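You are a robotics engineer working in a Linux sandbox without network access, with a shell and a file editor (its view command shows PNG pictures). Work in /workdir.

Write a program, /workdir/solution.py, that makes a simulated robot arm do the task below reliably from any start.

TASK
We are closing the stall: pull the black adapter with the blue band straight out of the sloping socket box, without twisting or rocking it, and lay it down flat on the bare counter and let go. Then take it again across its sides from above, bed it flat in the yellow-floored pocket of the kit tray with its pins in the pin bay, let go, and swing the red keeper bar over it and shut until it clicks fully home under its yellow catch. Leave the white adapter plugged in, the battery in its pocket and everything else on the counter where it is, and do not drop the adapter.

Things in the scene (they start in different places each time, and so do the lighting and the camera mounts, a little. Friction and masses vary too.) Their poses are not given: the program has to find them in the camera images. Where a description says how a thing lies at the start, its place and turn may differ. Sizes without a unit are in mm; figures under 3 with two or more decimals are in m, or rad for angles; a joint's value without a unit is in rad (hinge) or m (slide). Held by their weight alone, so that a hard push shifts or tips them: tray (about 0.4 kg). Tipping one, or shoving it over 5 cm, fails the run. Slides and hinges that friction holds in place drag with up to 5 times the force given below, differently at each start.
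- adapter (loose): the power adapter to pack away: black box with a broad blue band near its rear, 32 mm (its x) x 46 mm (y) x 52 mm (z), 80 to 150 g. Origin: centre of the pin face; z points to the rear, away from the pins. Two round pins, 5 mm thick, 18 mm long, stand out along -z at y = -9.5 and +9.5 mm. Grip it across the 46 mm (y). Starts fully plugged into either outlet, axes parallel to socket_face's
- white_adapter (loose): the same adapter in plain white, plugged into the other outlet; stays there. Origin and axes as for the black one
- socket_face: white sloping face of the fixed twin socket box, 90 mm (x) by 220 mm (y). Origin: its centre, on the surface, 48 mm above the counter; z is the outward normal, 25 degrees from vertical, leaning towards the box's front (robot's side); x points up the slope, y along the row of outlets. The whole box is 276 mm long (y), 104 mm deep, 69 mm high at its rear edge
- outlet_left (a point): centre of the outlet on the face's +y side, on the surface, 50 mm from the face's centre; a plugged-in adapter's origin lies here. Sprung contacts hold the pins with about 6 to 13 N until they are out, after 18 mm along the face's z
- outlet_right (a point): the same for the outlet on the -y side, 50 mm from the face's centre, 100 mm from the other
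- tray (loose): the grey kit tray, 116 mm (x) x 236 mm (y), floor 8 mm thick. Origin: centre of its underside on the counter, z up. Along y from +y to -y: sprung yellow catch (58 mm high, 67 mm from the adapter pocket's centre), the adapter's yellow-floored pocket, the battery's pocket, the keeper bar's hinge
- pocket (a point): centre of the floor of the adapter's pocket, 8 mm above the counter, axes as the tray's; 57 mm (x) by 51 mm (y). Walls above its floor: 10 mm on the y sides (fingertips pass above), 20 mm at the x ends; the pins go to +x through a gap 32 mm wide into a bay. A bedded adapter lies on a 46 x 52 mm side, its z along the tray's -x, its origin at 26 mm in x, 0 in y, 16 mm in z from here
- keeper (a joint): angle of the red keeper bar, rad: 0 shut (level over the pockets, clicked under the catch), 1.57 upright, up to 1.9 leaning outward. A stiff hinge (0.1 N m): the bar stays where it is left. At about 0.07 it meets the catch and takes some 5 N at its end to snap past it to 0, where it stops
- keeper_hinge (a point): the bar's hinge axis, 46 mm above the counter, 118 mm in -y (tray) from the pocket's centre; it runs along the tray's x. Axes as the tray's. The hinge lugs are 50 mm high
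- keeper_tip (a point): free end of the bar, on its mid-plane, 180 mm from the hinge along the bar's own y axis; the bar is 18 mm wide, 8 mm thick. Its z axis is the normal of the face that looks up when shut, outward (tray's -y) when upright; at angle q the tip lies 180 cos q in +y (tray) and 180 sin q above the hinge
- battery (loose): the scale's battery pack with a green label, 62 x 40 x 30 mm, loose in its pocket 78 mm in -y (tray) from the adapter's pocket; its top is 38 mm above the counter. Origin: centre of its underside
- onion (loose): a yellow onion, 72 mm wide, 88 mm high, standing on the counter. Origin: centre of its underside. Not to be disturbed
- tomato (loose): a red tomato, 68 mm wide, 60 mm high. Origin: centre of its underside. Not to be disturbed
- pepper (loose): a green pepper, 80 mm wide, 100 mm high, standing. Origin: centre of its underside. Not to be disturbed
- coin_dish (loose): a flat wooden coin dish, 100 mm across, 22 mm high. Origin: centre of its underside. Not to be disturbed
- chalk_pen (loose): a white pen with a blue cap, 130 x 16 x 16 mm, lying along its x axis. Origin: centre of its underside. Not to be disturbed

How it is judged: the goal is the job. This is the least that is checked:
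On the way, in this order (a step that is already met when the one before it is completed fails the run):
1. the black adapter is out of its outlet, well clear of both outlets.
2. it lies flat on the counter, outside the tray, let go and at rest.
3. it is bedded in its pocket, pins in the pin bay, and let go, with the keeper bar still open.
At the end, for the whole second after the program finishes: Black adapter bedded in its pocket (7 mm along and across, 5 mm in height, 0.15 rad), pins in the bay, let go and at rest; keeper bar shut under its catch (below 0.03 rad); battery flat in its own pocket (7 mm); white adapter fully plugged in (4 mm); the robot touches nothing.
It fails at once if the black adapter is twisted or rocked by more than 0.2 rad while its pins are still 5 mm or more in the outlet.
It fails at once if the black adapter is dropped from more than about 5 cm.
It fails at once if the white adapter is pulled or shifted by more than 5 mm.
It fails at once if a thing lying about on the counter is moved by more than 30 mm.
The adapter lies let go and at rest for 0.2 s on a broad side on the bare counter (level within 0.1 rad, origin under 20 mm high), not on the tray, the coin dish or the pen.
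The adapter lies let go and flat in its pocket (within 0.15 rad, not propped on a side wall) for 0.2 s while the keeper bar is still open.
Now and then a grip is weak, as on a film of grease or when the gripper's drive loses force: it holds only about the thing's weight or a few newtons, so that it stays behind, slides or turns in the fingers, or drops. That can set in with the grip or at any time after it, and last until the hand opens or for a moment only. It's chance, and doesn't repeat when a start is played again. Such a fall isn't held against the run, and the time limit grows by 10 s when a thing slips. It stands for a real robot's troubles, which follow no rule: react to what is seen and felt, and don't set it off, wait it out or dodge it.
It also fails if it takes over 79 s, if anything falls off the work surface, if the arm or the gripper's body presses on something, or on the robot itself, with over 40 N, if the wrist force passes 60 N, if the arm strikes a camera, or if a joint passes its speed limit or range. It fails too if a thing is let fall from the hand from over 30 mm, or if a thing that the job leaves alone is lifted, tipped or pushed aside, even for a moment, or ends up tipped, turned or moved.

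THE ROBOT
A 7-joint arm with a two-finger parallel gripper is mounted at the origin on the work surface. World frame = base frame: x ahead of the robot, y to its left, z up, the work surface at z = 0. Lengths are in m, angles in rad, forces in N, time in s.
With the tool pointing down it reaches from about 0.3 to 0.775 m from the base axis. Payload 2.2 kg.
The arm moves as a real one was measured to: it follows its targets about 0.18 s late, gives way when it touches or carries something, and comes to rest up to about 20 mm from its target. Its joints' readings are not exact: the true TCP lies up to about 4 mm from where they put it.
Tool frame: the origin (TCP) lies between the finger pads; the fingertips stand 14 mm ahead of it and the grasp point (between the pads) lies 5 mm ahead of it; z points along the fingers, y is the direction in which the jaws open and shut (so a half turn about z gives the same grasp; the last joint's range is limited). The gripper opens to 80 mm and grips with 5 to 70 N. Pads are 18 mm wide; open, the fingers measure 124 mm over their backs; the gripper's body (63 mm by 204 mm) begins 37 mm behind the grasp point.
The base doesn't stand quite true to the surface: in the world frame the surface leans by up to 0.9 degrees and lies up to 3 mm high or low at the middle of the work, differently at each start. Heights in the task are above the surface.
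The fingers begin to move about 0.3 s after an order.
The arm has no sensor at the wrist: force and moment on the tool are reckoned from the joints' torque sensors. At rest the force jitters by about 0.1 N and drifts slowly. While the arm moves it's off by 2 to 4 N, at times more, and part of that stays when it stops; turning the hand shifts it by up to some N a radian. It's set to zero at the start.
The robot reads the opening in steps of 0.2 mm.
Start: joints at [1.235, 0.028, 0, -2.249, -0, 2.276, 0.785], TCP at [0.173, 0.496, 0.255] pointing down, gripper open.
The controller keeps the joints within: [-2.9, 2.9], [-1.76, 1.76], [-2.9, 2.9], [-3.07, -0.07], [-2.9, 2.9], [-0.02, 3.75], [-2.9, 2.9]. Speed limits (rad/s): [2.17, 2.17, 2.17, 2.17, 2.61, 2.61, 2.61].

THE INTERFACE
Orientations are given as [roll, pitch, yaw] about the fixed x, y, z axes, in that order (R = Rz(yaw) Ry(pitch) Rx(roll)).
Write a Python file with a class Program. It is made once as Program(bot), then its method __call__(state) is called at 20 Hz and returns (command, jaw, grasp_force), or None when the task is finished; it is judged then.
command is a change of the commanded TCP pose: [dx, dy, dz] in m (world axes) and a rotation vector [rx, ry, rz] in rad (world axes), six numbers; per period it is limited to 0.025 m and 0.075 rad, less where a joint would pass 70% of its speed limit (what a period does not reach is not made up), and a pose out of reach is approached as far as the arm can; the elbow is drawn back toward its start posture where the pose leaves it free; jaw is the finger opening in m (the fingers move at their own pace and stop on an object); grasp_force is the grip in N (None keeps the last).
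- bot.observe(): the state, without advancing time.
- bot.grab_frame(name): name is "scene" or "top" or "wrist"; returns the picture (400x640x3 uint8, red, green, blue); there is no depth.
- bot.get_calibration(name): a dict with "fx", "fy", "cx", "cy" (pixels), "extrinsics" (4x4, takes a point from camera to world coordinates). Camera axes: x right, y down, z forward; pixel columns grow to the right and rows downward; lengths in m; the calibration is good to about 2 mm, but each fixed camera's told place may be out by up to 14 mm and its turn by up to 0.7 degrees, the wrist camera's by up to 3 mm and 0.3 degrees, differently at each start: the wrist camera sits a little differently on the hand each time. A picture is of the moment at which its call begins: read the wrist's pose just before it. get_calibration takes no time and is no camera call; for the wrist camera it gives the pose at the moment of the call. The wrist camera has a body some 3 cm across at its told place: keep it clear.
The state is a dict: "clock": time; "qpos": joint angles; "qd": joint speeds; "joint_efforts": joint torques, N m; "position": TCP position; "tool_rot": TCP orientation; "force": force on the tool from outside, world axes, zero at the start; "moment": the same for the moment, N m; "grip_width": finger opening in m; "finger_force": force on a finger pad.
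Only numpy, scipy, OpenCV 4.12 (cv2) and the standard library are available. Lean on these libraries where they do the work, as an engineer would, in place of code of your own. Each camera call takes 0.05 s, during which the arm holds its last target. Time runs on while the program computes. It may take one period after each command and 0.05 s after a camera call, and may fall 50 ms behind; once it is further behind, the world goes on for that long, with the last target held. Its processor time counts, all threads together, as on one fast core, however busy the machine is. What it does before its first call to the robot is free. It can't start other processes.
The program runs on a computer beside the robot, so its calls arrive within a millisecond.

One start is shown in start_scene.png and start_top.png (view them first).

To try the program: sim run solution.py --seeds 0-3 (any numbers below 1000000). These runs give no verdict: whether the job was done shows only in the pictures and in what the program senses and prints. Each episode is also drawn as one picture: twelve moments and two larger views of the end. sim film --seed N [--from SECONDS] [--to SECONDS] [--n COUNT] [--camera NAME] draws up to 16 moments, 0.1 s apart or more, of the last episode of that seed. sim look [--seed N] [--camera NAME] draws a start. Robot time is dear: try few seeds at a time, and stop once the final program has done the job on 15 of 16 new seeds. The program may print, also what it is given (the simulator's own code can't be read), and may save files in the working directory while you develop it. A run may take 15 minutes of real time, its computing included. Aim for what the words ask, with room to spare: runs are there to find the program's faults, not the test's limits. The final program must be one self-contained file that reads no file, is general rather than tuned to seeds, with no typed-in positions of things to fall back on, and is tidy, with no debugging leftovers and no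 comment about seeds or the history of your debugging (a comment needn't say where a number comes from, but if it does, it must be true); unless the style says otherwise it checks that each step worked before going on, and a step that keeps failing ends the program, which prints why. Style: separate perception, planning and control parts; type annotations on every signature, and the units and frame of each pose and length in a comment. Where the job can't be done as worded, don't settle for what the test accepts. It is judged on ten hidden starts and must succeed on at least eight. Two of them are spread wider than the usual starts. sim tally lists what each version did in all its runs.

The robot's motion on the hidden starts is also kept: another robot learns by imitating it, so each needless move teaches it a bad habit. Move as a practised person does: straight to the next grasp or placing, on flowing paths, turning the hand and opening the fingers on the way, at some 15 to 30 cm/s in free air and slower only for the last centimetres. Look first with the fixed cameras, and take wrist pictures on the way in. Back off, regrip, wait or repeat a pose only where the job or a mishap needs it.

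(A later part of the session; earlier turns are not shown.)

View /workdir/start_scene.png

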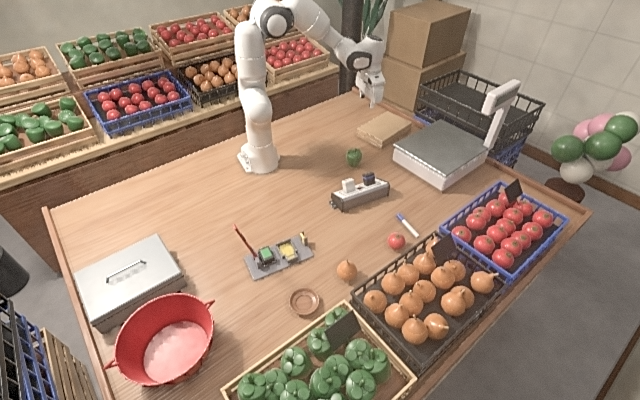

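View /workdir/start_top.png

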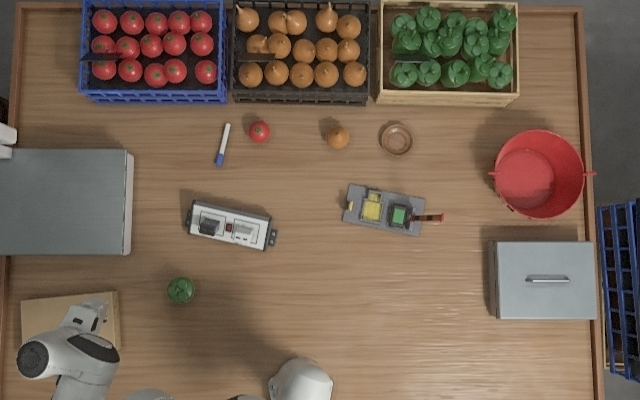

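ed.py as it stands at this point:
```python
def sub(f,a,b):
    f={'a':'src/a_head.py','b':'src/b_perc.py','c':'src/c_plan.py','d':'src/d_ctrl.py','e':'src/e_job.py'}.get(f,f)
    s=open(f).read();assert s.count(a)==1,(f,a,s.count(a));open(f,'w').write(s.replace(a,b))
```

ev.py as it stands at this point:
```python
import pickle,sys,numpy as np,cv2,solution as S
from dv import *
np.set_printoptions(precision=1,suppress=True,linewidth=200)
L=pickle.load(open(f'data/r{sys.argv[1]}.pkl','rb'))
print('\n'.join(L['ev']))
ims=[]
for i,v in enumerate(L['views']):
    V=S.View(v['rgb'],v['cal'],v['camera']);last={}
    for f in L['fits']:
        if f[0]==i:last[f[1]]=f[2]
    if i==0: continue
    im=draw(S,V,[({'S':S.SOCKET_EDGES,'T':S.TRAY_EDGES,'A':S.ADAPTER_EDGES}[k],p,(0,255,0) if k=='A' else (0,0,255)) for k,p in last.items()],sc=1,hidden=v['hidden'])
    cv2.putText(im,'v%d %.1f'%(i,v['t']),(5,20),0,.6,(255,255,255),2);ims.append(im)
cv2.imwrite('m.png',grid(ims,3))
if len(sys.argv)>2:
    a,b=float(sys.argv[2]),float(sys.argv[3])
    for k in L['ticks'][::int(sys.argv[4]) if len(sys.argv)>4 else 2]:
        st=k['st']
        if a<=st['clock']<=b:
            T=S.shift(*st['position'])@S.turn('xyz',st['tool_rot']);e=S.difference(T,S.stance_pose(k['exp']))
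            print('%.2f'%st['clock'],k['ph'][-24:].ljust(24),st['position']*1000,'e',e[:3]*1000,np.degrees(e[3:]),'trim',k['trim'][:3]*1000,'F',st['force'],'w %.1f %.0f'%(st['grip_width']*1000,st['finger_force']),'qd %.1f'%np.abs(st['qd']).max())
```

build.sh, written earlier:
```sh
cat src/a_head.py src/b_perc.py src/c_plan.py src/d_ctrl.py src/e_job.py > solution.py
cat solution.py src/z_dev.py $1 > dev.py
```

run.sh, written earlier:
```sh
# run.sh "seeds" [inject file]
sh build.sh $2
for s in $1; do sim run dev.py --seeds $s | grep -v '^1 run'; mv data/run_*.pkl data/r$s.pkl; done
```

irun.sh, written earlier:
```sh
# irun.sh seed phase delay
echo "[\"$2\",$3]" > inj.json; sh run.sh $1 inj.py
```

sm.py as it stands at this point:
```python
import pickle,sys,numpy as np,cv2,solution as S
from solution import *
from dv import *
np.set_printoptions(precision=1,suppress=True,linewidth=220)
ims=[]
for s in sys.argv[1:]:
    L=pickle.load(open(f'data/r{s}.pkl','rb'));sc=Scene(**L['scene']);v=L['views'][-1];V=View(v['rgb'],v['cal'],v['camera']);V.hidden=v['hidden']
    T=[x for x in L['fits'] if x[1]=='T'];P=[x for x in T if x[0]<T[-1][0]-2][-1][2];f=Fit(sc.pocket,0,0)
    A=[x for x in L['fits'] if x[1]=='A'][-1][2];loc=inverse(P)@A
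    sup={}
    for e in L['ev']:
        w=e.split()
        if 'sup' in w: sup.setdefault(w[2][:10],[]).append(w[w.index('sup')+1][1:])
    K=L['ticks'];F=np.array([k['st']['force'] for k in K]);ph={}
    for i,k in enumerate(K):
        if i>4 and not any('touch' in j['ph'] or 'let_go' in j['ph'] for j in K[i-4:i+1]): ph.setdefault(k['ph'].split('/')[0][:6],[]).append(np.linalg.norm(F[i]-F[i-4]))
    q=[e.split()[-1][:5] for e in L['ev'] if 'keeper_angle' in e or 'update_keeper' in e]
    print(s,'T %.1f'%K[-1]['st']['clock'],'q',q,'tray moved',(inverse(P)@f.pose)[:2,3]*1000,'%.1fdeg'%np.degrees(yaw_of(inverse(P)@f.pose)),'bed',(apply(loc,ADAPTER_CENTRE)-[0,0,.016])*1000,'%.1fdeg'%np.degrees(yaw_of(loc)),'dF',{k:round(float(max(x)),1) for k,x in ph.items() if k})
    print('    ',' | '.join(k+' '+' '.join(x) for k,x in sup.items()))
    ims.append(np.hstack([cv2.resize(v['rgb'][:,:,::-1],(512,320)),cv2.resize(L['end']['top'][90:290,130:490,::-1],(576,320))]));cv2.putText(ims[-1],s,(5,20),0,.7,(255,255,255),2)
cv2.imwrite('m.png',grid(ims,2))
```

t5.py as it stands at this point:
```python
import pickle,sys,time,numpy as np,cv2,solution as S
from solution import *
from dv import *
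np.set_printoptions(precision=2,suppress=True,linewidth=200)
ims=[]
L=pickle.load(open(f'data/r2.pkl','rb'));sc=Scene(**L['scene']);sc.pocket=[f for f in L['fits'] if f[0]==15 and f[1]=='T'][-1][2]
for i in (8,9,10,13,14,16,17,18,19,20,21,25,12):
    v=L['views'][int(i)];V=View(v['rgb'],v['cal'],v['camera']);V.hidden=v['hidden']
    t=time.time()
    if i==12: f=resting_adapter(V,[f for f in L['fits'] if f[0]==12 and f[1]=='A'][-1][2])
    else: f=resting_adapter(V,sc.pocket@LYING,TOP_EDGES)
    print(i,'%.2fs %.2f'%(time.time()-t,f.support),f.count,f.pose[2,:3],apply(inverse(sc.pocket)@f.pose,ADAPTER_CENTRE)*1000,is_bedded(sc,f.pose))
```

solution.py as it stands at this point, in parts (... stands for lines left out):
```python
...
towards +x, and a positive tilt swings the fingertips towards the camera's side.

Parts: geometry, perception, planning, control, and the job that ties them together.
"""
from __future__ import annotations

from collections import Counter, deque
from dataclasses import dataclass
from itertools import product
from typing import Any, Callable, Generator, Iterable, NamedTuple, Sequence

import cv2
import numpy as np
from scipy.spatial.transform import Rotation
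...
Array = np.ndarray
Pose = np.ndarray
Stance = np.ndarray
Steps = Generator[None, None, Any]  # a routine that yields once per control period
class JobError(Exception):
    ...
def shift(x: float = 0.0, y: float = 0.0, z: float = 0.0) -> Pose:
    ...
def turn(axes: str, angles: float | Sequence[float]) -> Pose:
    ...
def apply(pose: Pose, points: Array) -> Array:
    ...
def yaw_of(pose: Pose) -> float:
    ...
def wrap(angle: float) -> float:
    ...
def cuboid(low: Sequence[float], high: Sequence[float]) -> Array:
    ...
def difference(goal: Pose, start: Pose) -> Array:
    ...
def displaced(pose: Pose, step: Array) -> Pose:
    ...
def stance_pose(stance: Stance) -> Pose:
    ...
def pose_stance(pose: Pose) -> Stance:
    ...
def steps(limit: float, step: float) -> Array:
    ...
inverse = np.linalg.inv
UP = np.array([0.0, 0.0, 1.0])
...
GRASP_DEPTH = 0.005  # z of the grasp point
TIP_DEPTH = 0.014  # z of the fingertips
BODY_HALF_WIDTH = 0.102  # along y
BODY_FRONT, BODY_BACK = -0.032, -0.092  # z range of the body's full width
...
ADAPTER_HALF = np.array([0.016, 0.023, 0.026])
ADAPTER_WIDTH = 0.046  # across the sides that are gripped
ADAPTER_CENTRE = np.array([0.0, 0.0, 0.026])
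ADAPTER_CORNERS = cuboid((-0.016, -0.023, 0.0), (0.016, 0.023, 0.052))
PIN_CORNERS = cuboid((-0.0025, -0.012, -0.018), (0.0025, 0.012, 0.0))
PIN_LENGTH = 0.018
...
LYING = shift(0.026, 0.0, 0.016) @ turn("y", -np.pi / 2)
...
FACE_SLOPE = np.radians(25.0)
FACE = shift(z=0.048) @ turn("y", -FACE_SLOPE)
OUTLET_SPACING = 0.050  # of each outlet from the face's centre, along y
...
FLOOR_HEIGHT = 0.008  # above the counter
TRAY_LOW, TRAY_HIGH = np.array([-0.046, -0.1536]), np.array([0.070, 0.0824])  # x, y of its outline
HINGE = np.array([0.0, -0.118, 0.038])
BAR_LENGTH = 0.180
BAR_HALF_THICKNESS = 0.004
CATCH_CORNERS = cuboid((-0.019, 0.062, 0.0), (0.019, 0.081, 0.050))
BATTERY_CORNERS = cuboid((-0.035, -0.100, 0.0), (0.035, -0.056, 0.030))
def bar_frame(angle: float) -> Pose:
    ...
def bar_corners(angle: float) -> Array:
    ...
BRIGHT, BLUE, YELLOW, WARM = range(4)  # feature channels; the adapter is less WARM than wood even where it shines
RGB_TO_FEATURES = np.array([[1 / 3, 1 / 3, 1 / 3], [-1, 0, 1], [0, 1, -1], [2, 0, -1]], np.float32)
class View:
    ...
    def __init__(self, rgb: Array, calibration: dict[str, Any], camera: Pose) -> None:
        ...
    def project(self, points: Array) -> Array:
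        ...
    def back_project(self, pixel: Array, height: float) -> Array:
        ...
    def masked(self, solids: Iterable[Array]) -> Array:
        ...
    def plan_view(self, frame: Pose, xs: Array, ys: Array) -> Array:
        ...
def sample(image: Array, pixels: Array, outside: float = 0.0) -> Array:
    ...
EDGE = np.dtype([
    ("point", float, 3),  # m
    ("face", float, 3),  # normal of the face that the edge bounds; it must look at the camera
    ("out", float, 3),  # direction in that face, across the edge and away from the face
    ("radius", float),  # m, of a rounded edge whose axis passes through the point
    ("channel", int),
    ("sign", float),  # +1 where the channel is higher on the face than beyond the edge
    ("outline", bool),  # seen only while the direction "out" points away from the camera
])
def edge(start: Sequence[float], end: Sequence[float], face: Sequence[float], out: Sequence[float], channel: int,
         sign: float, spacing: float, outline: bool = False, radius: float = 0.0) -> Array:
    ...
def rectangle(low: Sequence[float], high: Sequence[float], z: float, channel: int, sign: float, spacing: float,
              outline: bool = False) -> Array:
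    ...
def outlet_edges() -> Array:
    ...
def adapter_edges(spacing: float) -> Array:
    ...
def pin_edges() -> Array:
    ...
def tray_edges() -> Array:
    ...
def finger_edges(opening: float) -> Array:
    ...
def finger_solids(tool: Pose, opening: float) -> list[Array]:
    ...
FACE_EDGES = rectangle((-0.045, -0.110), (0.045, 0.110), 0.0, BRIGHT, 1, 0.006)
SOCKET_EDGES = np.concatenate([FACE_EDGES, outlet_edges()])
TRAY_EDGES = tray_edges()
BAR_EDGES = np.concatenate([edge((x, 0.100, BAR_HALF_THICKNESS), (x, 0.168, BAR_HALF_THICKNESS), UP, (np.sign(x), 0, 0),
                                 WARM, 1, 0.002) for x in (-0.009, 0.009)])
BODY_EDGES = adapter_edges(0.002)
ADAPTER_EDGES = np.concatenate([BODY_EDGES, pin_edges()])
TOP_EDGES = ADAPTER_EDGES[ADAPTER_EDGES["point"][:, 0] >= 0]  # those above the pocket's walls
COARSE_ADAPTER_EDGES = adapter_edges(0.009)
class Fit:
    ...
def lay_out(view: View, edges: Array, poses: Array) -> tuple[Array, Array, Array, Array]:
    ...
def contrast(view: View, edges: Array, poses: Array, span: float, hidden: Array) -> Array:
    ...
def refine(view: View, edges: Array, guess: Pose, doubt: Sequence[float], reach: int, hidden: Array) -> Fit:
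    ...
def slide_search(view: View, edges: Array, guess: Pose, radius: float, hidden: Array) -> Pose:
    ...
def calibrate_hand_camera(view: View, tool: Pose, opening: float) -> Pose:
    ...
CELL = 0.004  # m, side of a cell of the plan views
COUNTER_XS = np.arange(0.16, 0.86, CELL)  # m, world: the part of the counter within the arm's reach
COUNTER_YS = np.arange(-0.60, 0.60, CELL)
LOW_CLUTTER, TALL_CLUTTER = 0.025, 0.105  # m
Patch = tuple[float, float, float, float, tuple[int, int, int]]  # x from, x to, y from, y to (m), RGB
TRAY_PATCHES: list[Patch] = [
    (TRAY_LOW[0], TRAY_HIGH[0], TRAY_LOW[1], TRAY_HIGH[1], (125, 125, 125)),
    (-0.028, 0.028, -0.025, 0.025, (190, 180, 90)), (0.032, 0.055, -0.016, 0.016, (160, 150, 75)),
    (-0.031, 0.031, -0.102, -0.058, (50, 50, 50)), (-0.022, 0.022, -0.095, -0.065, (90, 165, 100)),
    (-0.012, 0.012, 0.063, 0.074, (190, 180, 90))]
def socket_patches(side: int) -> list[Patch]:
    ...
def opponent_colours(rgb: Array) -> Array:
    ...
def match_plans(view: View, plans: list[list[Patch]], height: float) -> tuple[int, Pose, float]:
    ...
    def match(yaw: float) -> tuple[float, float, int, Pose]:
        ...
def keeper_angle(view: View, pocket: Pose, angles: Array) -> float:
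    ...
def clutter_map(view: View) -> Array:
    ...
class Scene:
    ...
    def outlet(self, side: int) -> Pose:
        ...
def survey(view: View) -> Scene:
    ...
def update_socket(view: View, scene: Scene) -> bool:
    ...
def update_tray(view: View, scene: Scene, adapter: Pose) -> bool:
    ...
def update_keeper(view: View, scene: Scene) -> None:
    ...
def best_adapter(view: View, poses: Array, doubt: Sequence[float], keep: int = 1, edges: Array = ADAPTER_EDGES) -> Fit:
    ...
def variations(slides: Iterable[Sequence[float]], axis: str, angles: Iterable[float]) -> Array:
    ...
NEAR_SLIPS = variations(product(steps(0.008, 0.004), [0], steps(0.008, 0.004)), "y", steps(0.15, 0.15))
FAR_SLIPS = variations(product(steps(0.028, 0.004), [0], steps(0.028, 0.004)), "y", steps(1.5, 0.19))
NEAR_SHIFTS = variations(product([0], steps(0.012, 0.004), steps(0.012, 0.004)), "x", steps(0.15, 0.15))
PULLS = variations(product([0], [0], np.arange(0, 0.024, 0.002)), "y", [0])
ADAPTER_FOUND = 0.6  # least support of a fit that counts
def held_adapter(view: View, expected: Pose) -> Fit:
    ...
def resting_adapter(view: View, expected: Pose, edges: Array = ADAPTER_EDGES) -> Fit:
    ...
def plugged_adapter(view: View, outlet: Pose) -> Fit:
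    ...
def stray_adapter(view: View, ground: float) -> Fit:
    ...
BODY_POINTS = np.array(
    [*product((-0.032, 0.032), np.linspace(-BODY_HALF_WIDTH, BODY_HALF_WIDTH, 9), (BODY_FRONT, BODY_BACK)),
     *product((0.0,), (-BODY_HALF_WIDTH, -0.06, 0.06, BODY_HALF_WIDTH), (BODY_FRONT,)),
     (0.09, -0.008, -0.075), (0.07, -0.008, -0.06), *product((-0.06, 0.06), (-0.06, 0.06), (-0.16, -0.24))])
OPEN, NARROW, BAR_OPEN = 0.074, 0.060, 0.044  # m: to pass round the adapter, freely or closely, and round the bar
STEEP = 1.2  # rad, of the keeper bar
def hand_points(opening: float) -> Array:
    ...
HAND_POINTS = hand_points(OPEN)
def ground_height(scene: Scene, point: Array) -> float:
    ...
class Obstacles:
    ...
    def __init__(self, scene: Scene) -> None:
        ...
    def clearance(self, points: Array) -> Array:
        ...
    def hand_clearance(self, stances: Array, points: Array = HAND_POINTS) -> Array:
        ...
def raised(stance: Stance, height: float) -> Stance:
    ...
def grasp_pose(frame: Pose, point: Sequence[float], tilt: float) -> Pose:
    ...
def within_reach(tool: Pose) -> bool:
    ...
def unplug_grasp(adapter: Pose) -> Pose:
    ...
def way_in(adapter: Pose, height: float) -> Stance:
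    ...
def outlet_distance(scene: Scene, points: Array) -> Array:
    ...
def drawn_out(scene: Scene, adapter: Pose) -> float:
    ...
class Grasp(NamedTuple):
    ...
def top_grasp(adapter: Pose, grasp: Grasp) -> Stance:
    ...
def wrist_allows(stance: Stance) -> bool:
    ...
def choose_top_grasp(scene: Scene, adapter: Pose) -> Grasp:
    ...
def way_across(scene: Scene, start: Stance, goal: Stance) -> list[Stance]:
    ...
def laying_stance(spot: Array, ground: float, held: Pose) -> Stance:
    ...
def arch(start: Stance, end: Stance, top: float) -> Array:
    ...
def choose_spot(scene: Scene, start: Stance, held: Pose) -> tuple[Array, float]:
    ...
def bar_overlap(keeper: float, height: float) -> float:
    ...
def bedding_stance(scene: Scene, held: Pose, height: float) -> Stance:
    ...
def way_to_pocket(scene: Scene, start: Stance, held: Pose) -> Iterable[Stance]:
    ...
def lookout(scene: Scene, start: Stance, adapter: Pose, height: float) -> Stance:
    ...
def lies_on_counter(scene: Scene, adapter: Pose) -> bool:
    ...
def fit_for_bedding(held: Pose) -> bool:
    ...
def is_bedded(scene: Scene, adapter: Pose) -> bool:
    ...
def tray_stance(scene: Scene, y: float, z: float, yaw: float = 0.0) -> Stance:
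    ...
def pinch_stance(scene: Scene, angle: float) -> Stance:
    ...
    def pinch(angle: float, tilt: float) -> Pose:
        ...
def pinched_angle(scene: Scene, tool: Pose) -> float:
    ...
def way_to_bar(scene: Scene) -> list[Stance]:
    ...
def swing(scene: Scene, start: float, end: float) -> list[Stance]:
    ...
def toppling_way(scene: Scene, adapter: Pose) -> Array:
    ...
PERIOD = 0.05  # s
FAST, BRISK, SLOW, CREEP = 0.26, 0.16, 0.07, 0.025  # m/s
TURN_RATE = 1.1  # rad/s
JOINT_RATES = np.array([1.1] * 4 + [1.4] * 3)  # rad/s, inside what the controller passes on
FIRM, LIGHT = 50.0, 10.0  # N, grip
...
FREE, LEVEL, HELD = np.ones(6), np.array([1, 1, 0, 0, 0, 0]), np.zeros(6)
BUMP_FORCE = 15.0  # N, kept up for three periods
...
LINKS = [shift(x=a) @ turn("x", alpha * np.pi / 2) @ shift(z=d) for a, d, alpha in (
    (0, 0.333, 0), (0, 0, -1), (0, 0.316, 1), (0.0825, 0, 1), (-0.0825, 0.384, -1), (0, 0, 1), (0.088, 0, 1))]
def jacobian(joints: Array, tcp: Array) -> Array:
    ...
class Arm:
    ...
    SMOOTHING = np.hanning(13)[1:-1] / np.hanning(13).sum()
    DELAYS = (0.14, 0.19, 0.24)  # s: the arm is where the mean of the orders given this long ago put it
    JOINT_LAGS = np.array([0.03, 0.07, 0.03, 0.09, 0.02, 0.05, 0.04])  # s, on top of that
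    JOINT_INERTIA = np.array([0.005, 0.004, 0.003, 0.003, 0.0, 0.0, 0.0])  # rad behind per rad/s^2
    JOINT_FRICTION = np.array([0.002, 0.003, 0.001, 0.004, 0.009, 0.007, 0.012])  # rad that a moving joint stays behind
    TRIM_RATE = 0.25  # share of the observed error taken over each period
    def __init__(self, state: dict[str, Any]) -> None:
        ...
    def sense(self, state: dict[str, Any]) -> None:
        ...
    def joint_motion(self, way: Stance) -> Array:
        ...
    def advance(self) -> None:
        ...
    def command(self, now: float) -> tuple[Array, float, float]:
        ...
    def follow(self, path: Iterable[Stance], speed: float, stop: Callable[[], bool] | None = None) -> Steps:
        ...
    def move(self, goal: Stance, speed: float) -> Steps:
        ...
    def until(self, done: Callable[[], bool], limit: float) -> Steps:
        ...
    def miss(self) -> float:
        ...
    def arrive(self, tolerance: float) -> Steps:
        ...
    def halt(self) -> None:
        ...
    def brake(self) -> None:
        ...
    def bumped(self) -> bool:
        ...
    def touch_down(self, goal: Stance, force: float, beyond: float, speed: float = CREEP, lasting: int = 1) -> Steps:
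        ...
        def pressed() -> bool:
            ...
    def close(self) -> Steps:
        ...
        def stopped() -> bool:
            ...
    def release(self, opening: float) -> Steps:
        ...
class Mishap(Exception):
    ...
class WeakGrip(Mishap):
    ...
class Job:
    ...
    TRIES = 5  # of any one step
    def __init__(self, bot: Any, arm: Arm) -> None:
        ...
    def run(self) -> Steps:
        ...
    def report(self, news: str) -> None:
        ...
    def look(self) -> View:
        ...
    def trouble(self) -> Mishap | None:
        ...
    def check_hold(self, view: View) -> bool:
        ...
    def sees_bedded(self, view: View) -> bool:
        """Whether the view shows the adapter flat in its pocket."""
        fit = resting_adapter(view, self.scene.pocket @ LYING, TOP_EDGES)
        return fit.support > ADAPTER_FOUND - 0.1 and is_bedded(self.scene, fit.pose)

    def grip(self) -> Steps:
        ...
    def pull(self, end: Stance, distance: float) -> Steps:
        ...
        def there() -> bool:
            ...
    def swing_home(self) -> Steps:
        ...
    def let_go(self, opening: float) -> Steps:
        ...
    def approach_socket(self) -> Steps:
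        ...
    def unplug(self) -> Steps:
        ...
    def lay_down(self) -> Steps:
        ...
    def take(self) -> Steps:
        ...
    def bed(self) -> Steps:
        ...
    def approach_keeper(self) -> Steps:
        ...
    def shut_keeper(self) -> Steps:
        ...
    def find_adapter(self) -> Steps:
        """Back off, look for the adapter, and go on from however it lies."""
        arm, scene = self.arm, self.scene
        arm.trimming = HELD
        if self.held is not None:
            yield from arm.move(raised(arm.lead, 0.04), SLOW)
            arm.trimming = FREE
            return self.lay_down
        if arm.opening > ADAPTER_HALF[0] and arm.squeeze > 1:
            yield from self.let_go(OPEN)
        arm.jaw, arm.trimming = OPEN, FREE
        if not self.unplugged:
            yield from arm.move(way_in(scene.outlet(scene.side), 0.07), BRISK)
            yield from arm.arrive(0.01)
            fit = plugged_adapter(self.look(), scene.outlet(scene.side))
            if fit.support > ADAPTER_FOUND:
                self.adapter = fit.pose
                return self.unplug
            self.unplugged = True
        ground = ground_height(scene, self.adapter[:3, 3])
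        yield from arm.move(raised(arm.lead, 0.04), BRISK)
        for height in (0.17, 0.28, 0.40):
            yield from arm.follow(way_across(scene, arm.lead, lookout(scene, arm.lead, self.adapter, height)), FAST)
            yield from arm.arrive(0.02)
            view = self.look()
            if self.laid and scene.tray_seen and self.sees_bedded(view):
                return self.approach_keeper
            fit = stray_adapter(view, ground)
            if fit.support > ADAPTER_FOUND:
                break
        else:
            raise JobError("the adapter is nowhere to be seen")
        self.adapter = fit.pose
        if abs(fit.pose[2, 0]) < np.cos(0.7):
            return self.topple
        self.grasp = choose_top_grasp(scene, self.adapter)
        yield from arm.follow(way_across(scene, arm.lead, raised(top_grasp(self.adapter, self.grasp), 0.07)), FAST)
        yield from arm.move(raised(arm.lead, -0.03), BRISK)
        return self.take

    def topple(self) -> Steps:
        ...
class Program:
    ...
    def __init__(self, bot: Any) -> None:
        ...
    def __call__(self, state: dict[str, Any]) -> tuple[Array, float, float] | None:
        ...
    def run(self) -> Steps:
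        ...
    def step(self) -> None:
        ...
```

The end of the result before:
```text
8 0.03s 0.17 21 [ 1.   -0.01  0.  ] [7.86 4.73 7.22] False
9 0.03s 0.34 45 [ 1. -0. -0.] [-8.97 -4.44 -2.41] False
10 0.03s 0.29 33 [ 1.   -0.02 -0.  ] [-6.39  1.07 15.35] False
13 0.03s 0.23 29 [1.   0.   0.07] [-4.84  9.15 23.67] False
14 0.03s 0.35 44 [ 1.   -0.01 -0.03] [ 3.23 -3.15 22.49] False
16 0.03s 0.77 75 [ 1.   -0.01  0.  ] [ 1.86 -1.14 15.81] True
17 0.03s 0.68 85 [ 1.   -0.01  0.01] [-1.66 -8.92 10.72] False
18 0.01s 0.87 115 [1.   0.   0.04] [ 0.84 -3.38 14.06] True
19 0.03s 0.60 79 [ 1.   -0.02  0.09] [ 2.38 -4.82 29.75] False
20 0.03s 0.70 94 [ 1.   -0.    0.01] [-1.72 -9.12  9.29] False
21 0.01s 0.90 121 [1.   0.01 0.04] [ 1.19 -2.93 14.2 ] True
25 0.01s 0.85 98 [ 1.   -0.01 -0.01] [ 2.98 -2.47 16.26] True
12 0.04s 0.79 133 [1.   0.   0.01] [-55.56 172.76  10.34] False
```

```bash
cd /workdir; python3 - <<'E'
from ed import sub
sub('e','''        fit = resting_adapter(view, self.scene.pocket @ LYING, TOP_EDGES)
        return fit.support > ADAPTER_FOUND - 0.1 and is_bedded(self.scene, fit.pose)
''','''        scene = replace(self.scene, tray_seen=False)  # pocket and adapter are compared within this one view
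        update_tray(view, scene, scene.pocket @ LYING)
        fit = resting_adapter(view, scene.pocket @ LYING, TOP_EDGES)
        return fit.support > ADAPTER_FOUND and is_bedded(scene, fit.pose)
''')
sub('e',"if self.laid and scene.tray_seen and self.sees_bedded(view):","if self.laid and self.sees_bedded(view):")
sub('a',"import dataclass","import dataclass, replace")
sub('sm.py',"x[0]<T[-1][0]-2","x[0]<T[-1][0]-1")
E
sh build.sh; cat > t5.py <<'E'
import pickle,sys,time,numpy as np,cv2,solution as S
from solution import *
np.set_printoptions(precision=2,suppress=True,linewidth=200)
L=pickle.load(open(f'data/r2.pkl','rb'));sc0=Scene(**L['scene']);sc0.pocket=[f for f in L['fits'] if f[0]==15 and f[1]=='T'][-1][2];sc0.keeper=1.65
for i in (9,10,16,17,18,19,20,21,25):
    v=L['views'][int(i)];V=View(v['rgb'],v['cal'],v['camera']);V.hidden=v['hidden']
    sc=replace(sc0,tray_seen=False);ok=update_tray(V,sc,sc.pocket@LYING);f=resting_adapter(V,sc.pocket@LYING,TOP_EDGES)
    print(i,ok,difference(sc.pocket,sc0.pocket)[:3]*1000,'%.2f'%f.support,f.count,f.pose[2,:3],apply(inverse(sc.pocket)@f.pose,ADAPTER_CENTRE)*1000,is_bedded(sc,f.pose))
E
python3 t5.py; sh irun.sh 8 shut_keeper 3.1; python3 ev.py 8 | tail -12 | cut -c1-150
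```

View /workdir/m.png

```text
9 True [-2.09 -7.47  0.49] 0.35 47 [ 1.   -0.02  0.02] [-6.61 -0.63 10.4 ] False
10 True [-1.14 -1.84 -0.28] 0.33 38 [ 1.   -0.02  0.02] [ 2.29  6.85 25.69] False
16 True [0.07 1.53 0.43] 0.68 69 [ 1.   -0.01  0.  ] [ 1.49 -2.56 15.45] True
17 True [-0.89 -6.69  0.61] 0.61 70 [ 1.   -0.02  0.07] [ 2.66 -0.76 22.66] False
18 True [ 0.17 -1.22 -0.31] 0.88 116 [1.   0.   0.04] [ 0.85 -2.23 14.18] True
19 True [-0.87 -5.93  0.78] 0.70 94 [ 1.   -0.    0.02] [ 1.57 -2.03 14.62] True
20 True [-0.76 -7.01  0.16] 0.79 106 [ 1.   -0.02  0.01] [-0.17 -2.75  6.09] False
21 True [ 0.22 -0.78 -0.27] 0.89 120 [1.   0.01 0.04] [ 1.14 -2.15 14.41] True
25 True [ 1.81 -0.17  0.42] 0.85 98 [ 1.   -0.01 -0.01] [ 1.23 -1.86 15.8 ] True
seed 8: ran (35.8 s, 0.2 s of it while the program computed)
  peaks (forces smoothed over 0.04 s; joint_speed as a share of its limit): {'wrist_N': 25.69, 'joint_speed': 0.68}
  printed:
    15.1 s: the adapter has shifted in the fingers
    29.5 s: the fingers have lost the keeper bar
    30.8 s: the keeper bar is not home
    Done: the adapter is packed and the keeper bar is shut.
seed 8 drawn, picture: /workdir/pics/film_37_8.png
21.35 v14 update_tray 0ms True sup 0.67 n 87 [ 475.1 -149.5    8.1] [ -0.6   0.7 -10. ]
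21.65 v15 held_adapter 7ms sup 0.71 n 55 [ 0.   0.4 11.3] zaxis [-1.    -0.     0.005]
21.65 v15 update_tray 0ms True sup 0.74 n 84 [ 475.5 -148.5    8.5] [ -0.6   0.9 -10. ]
24.25 v16 update_tray 4ms True sup 0.84 n 74 [ 475.3 -148.     8.7] [ -0.7   1.1 -10. ]
24.25 v16 resting_adapter 7ms sup 0.91 n 105 [ 476.9 -149.8   24.5] zaxis [-0.983  0.182  0.033]
24.25 == ['approach_keeper']
25.55 == ['shut_keeper']
30.75 v17 update_tray 4ms True sup 0.85 n 46 [ 476.5 -148.6    8.9] [-0.7  1.  -9.5]
30.75 v17 update_keeper 4ms 0.091
34.30 v18 update_tray 4ms True sup 0.81 n 50 [ 479.1 -149.6    9.2] [ -0.7   0.9 -10.2]
34.30 v18 update_keeper 0ms -0.025
34.30 == []
```

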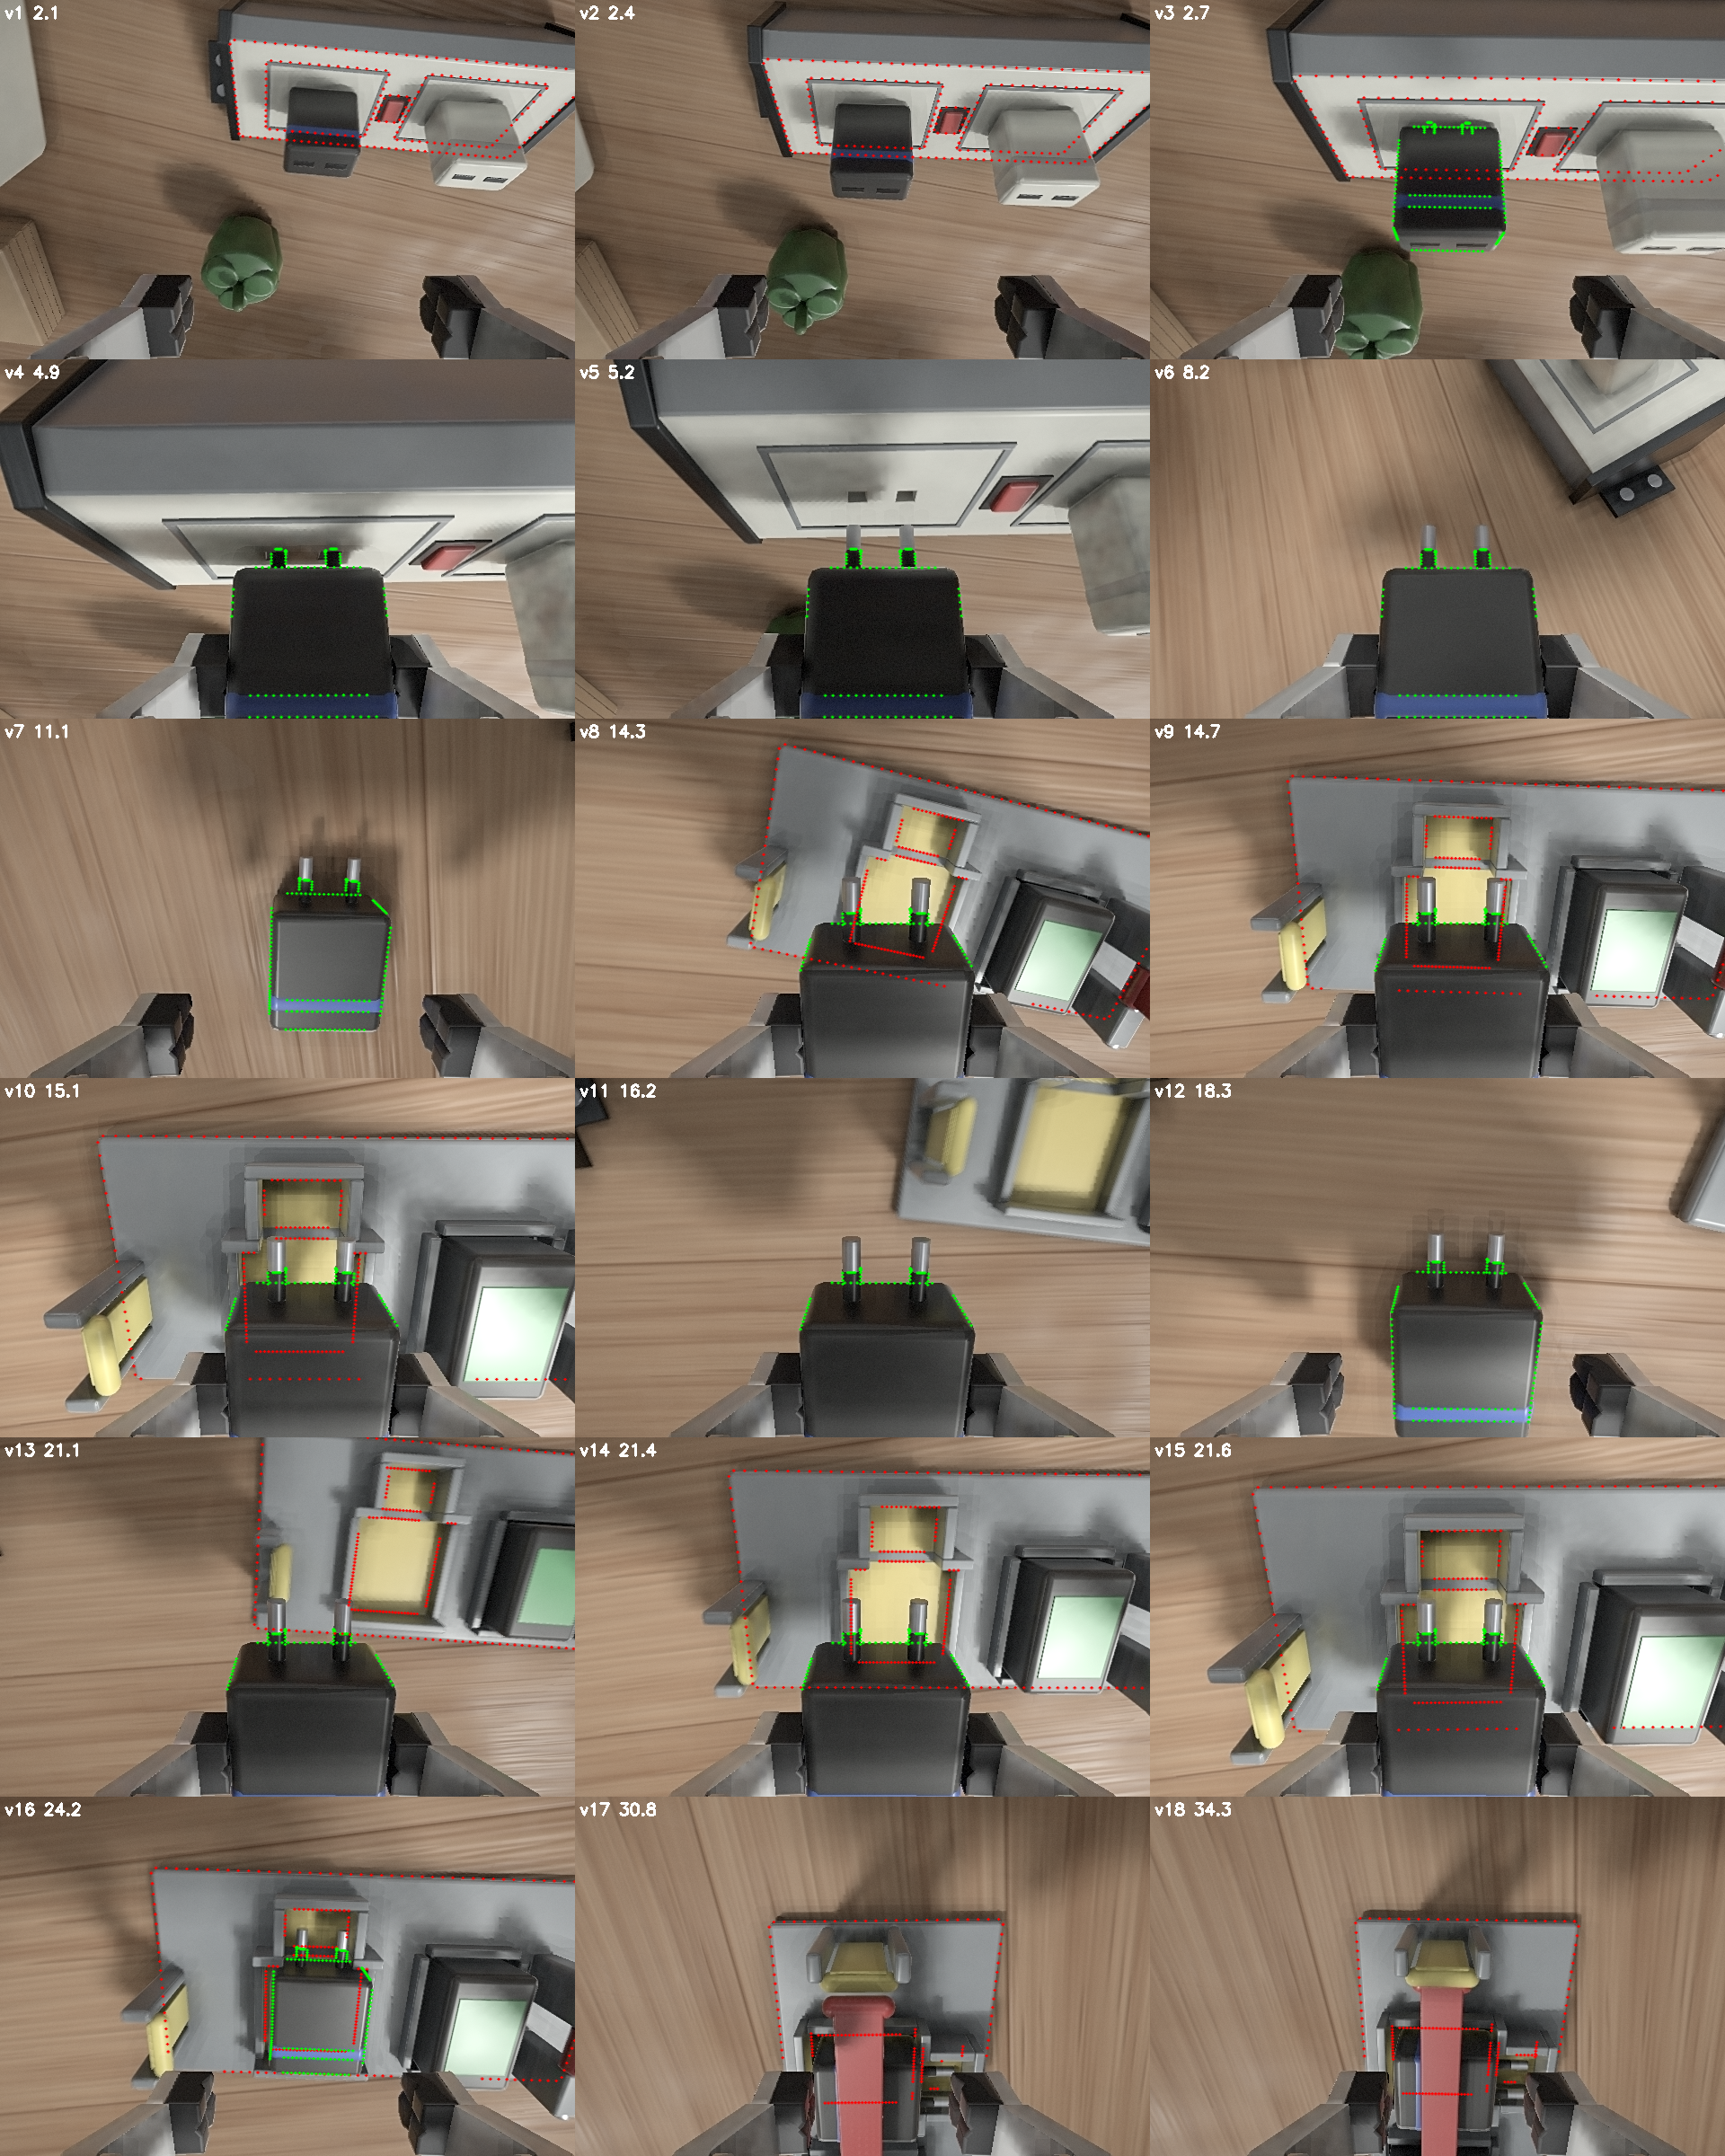

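```bash
cd /workdir; python3 ev.py 8 | grep -E 'held_ad|resting' | cut -c1-130; for s in 4 6 7 1 5 9; do python3 ev.py $s | grep -E 'held_ad' | tail -1 | cut -c1-130; done; python3 ev.py 8 11 13.3 2 | grep ' e \[' | cut -c1-170
```

```text
5.25 v5 held_adapter 7ms sup 0.95 n 79 [ 0.1  0.4 10. ] zaxis [-0.767  0.    -0.642]
8.15 v6 held_adapter 7ms sup 0.93 n 77 [0.  0.3 9.9] zaxis [-0.762 -0.001 -0.647]
11.05 v7 resting_adapter 7ms sup 0.80 n 135 [366.5  38.6  17.2] zaxis [-0.204 -0.979  0.026]
14.35 v8 held_adapter 7ms sup 0.70 n 54 [1.3 0.4 9. ] zaxis [-1.    -0.001 -0.006]
14.70 v9 held_adapter 6ms sup 0.71 n 55 [1.3 0.3 9.1] zaxis [-1.    -0.003  0.001]
15.10 v10 held_adapter 5ms sup 0.71 n 55 [1.5 0.4 8.7] zaxis [-1.    -0.003 -0.006]
16.25 v11 held_adapter 6ms sup 0.79 n 61 [1.3 0.3 9. ] zaxis [-1.    -0.004 -0.008]
18.30 v12 resting_adapter 6ms sup 0.79 n 114 [393.1  13.5  17. ] zaxis [-1.    -0.023  0.   ]
21.05 v13 held_adapter 7ms sup 0.73 n 56 [-0.1  0.3 11.8] zaxis [-1.    -0.001  0.006]
21.35 v14 held_adapter 7ms sup 0.71 n 55 [-0.   0.4 11.5] zaxis [-1.    -0.     0.001]
21.65 v15 held_adapter 7ms sup 0.71 n 55 [ 0.   0.4 11.3] zaxis [-1.    -0.     0.005]
24.25 v16 resting_adapter 7ms sup 0.91 n 105 [ 476.9 -149.8   24.5] zaxis [-0.983  0.182  0.033]
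14.46 v10 held_adapter 6ms sup 0.76 n 68 [ 1.1 -0.3 11.5] zaxis [-1.     0.002 -0.002]
14.93 v10 held_adapter 6ms sup 0.79 n 56 [ 0.5 -0.2  9.4] zaxis [-1.     0.001 -0.002]
14.63 v10 held_adapter 8ms sup 0.72 n 69 [ 1.4 -0.  11.2] zaxis [-1.    -0.     0.009]
12.64 v10 held_adapter 8ms sup 0.68 n 52 [ 0.4  0.3 10.3] zaxis [-1.     0.001  0.003]
13.41 v10 held_adapter 11ms sup 0.80 n 70 [-0.9 -0.  10.3] zaxis [-1.    -0.002  0.012]
14.78 v10 held_adapter 6ms sup 0.81 n 58 [1.6 0.  9.7] zaxis [-1.     0.003 -0.006]
11.00 take/move/follow         [357.   41.   67.3] e [-2.2  4.3 -0.1] [ 0.6 -0.2  0. ] trim [-1.7  2.4  4.3] F [2.9 1.1 0. ] w 74.0 0 qd 1.2
11.15 take/move/follow         [356.6  39.6  67. ] e [-2.7  2.5  1. ] [ 1.  -0.3  0.4] trim [-0.8  1.6  4.1] F [ 2.4  1.7 -0.7] w 74.0 0 qd 0.3
11.25 take/move/follow         [357.5  39.1  66.9] e [-1.7  2.   2.7] [ 1.1 -0.6  0.5] trim [-0.3  1.1  2.7] F [ 1.9  1.7 -0.6] w 74.0 0 qd 0.2
11.35 take/grip/arrive/until   [358.   38.8  64.3] e [-1.5  1.6  8.4] [ 1.  -1.1  0.8] trim [0.  0.7 0. ] F [1.8 1.7 0.5] w 74.0 0 qd 0.3
11.45 take/grip/arrive/until   [357.8  38.9  58.8] e [-2.5  1.5  9.5] [ 0.6 -1.2  0.7] trim [ 0.9  0.2 -2.8] F [ 0.7  1.8 -0.2] w 74.0 0 qd 0.4
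11.55 take/grip/arrive/until   [358.9  39.2  51.5] e [-3.   1.4  8.5] [ 0.2 -1.   0.5] trim [ 1.8 -0.2 -5.1] F [ 0.9 -0.1 -0.8] w 74.0 0 qd 0.4
11.65 take/grip/arrive/until   [361.1  39.2  43.3] e [-2.7  1.1  6.1] [-0.1 -0.6  0.4] trim [ 2.6 -0.5 -6.7] F [ 1.7  0.1 -0.5] w 74.0 0 qd 0.4
11.75 take/grip/close/until    [363.3  38.9  35.8] e [-2.1  0.4  2.9] [-0.3 -0.2  0.4] trim [ 3.1 -0.6 -7.3] F [1.3 0.6 0.3] w 74.0 0 qd 0.3
11.85 take/grip/close/until    [364.6  38.1  30.2] e [-1.6 -0.5 -0.6] [-0.3  0.2  0.3] trim [ 3.5 -0.4 -6.9] F [0.9 0.2 0.4] w 74.0 0 qd 0.2
11.95 take/grip/close/until    [365.4  37.3  27.2] e [-1.1 -1.4 -3.1] [-0.2  0.4  0.1] trim [ 3.8  0.1 -5.8] F [ 1.  -0.2  0.3] w 74.0 0 qd 0.2
12.05 take/grip/close/until    [366.1  37.   26.5] e [-0.4 -1.6 -3.7] [-0.1  0.4 -0.1] trim [ 3.9  0.6 -4.7] F [ 0.3 -0.2  0.5] w 74.0 0 qd 0.1
12.15 take/grip/close/until    [367.   37.3  26.7] e [ 0.5 -1.3 -3.5] [ 0.   0.2 -0.1] trim [ 3.7  0.9 -3.7] F [-0.3 -0.6  0. ] w 67.9 0 qd 0.1
12.25 take/grip/close/until    [367.2  37.9  26.7] e [ 0.7 -0.7 -3.5] [ 0.1  0.2 -0. ] trim [ 3.4  1.1 -2.8] F [ 0.4 -0.6  0.1] w 58.3 0 qd 0.0
12.35 take/grip/close/until    [367.3  38.6  26.7] e [ 0.8 -0.  -3.5] [0.1 0.2 0.3] trim [ 3.2  1.1 -1.8] F [-0.8 -0.6  1.7] w 48.4 1 qd 0.1
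12.45 take/move/follow         [367.5  39.1  26.7] e [ 1.1  0.4 -3.5] [-0.   0.2  0.3] trim [ 2.9  0.9 -0.7] F [-0.2 -1.3  0.5] w 45.6 50 qd 0.1
12.55 take/move/follow         [367.8  39.2  26.7] e [ 1.3  0.5 -3.5] [-0.1  0.2  0.2] trim [2.5 0.8 0.3] F [-0.3 -1.1  1.5] w 45.6 50 qd 0.1
12.65 bed/follow               [368.2  39.3  26.7] e [ 1.7  0.7 -3.5] [-0.1  0.2  0.1] trim [2.  0.6 1.3] F [ 0.1 -1.3 -0.6] w 45.6 50 qd 0.2
12.75 bed/follow               [368.9  40.4  27.5] e [ 2.4  1.8 -4.3] [-0.2  0.2  0.1] trim [1.3 0.  2.7] F [ 0.9 -1.3 -2.3] w 45.6 50 qd 0.3
12.85 bed/follow               [370.5  40.7  31.9] e [ 4.   2.2 -5.5] [-0.3 -0.  -0.1] trim [ 0.  -0.7  4.5] F [ 0.3  0.  -4.2] w 45.6 50 qd 0.5
12.95 bed/follow               [372.7  39.1  42.5] e [ 5.8  1.1 -6. ] [-0.5 -0.  -0.3] trim [-1.7 -1.   6.3] F [ 1.4  1.9 -5.2] w 45.6 50 qd 0.8
13.05 bed/follow               [374.9  37.4  59.2] e [ 7.1  0.7 -4.8] [-0.6  0.1 -0.5] trim [-3.8 -1.1  7.7] F [ 1.5  1.1 -5.2] w 45.6 50 qd 1.1
13.15 bed/follow               [376.2  34.9  78.7] e [ 7.   0.7 -1.9] [-0.3  0.1 -0.7] trim [-5.8 -1.4  8. ] F [ 0.2  2.1 -4. ] w 45.6 50 qd 1.0
13.25 bed/follow               [377.7  30.7  97.7] e [5.5 1.1 1.6] [ 0.2 -0.  -0.7] trim [-7.2 -1.8  7.2] F [ 0.2  2.1 -5.1] w 45.6 50 qd 0.9
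```

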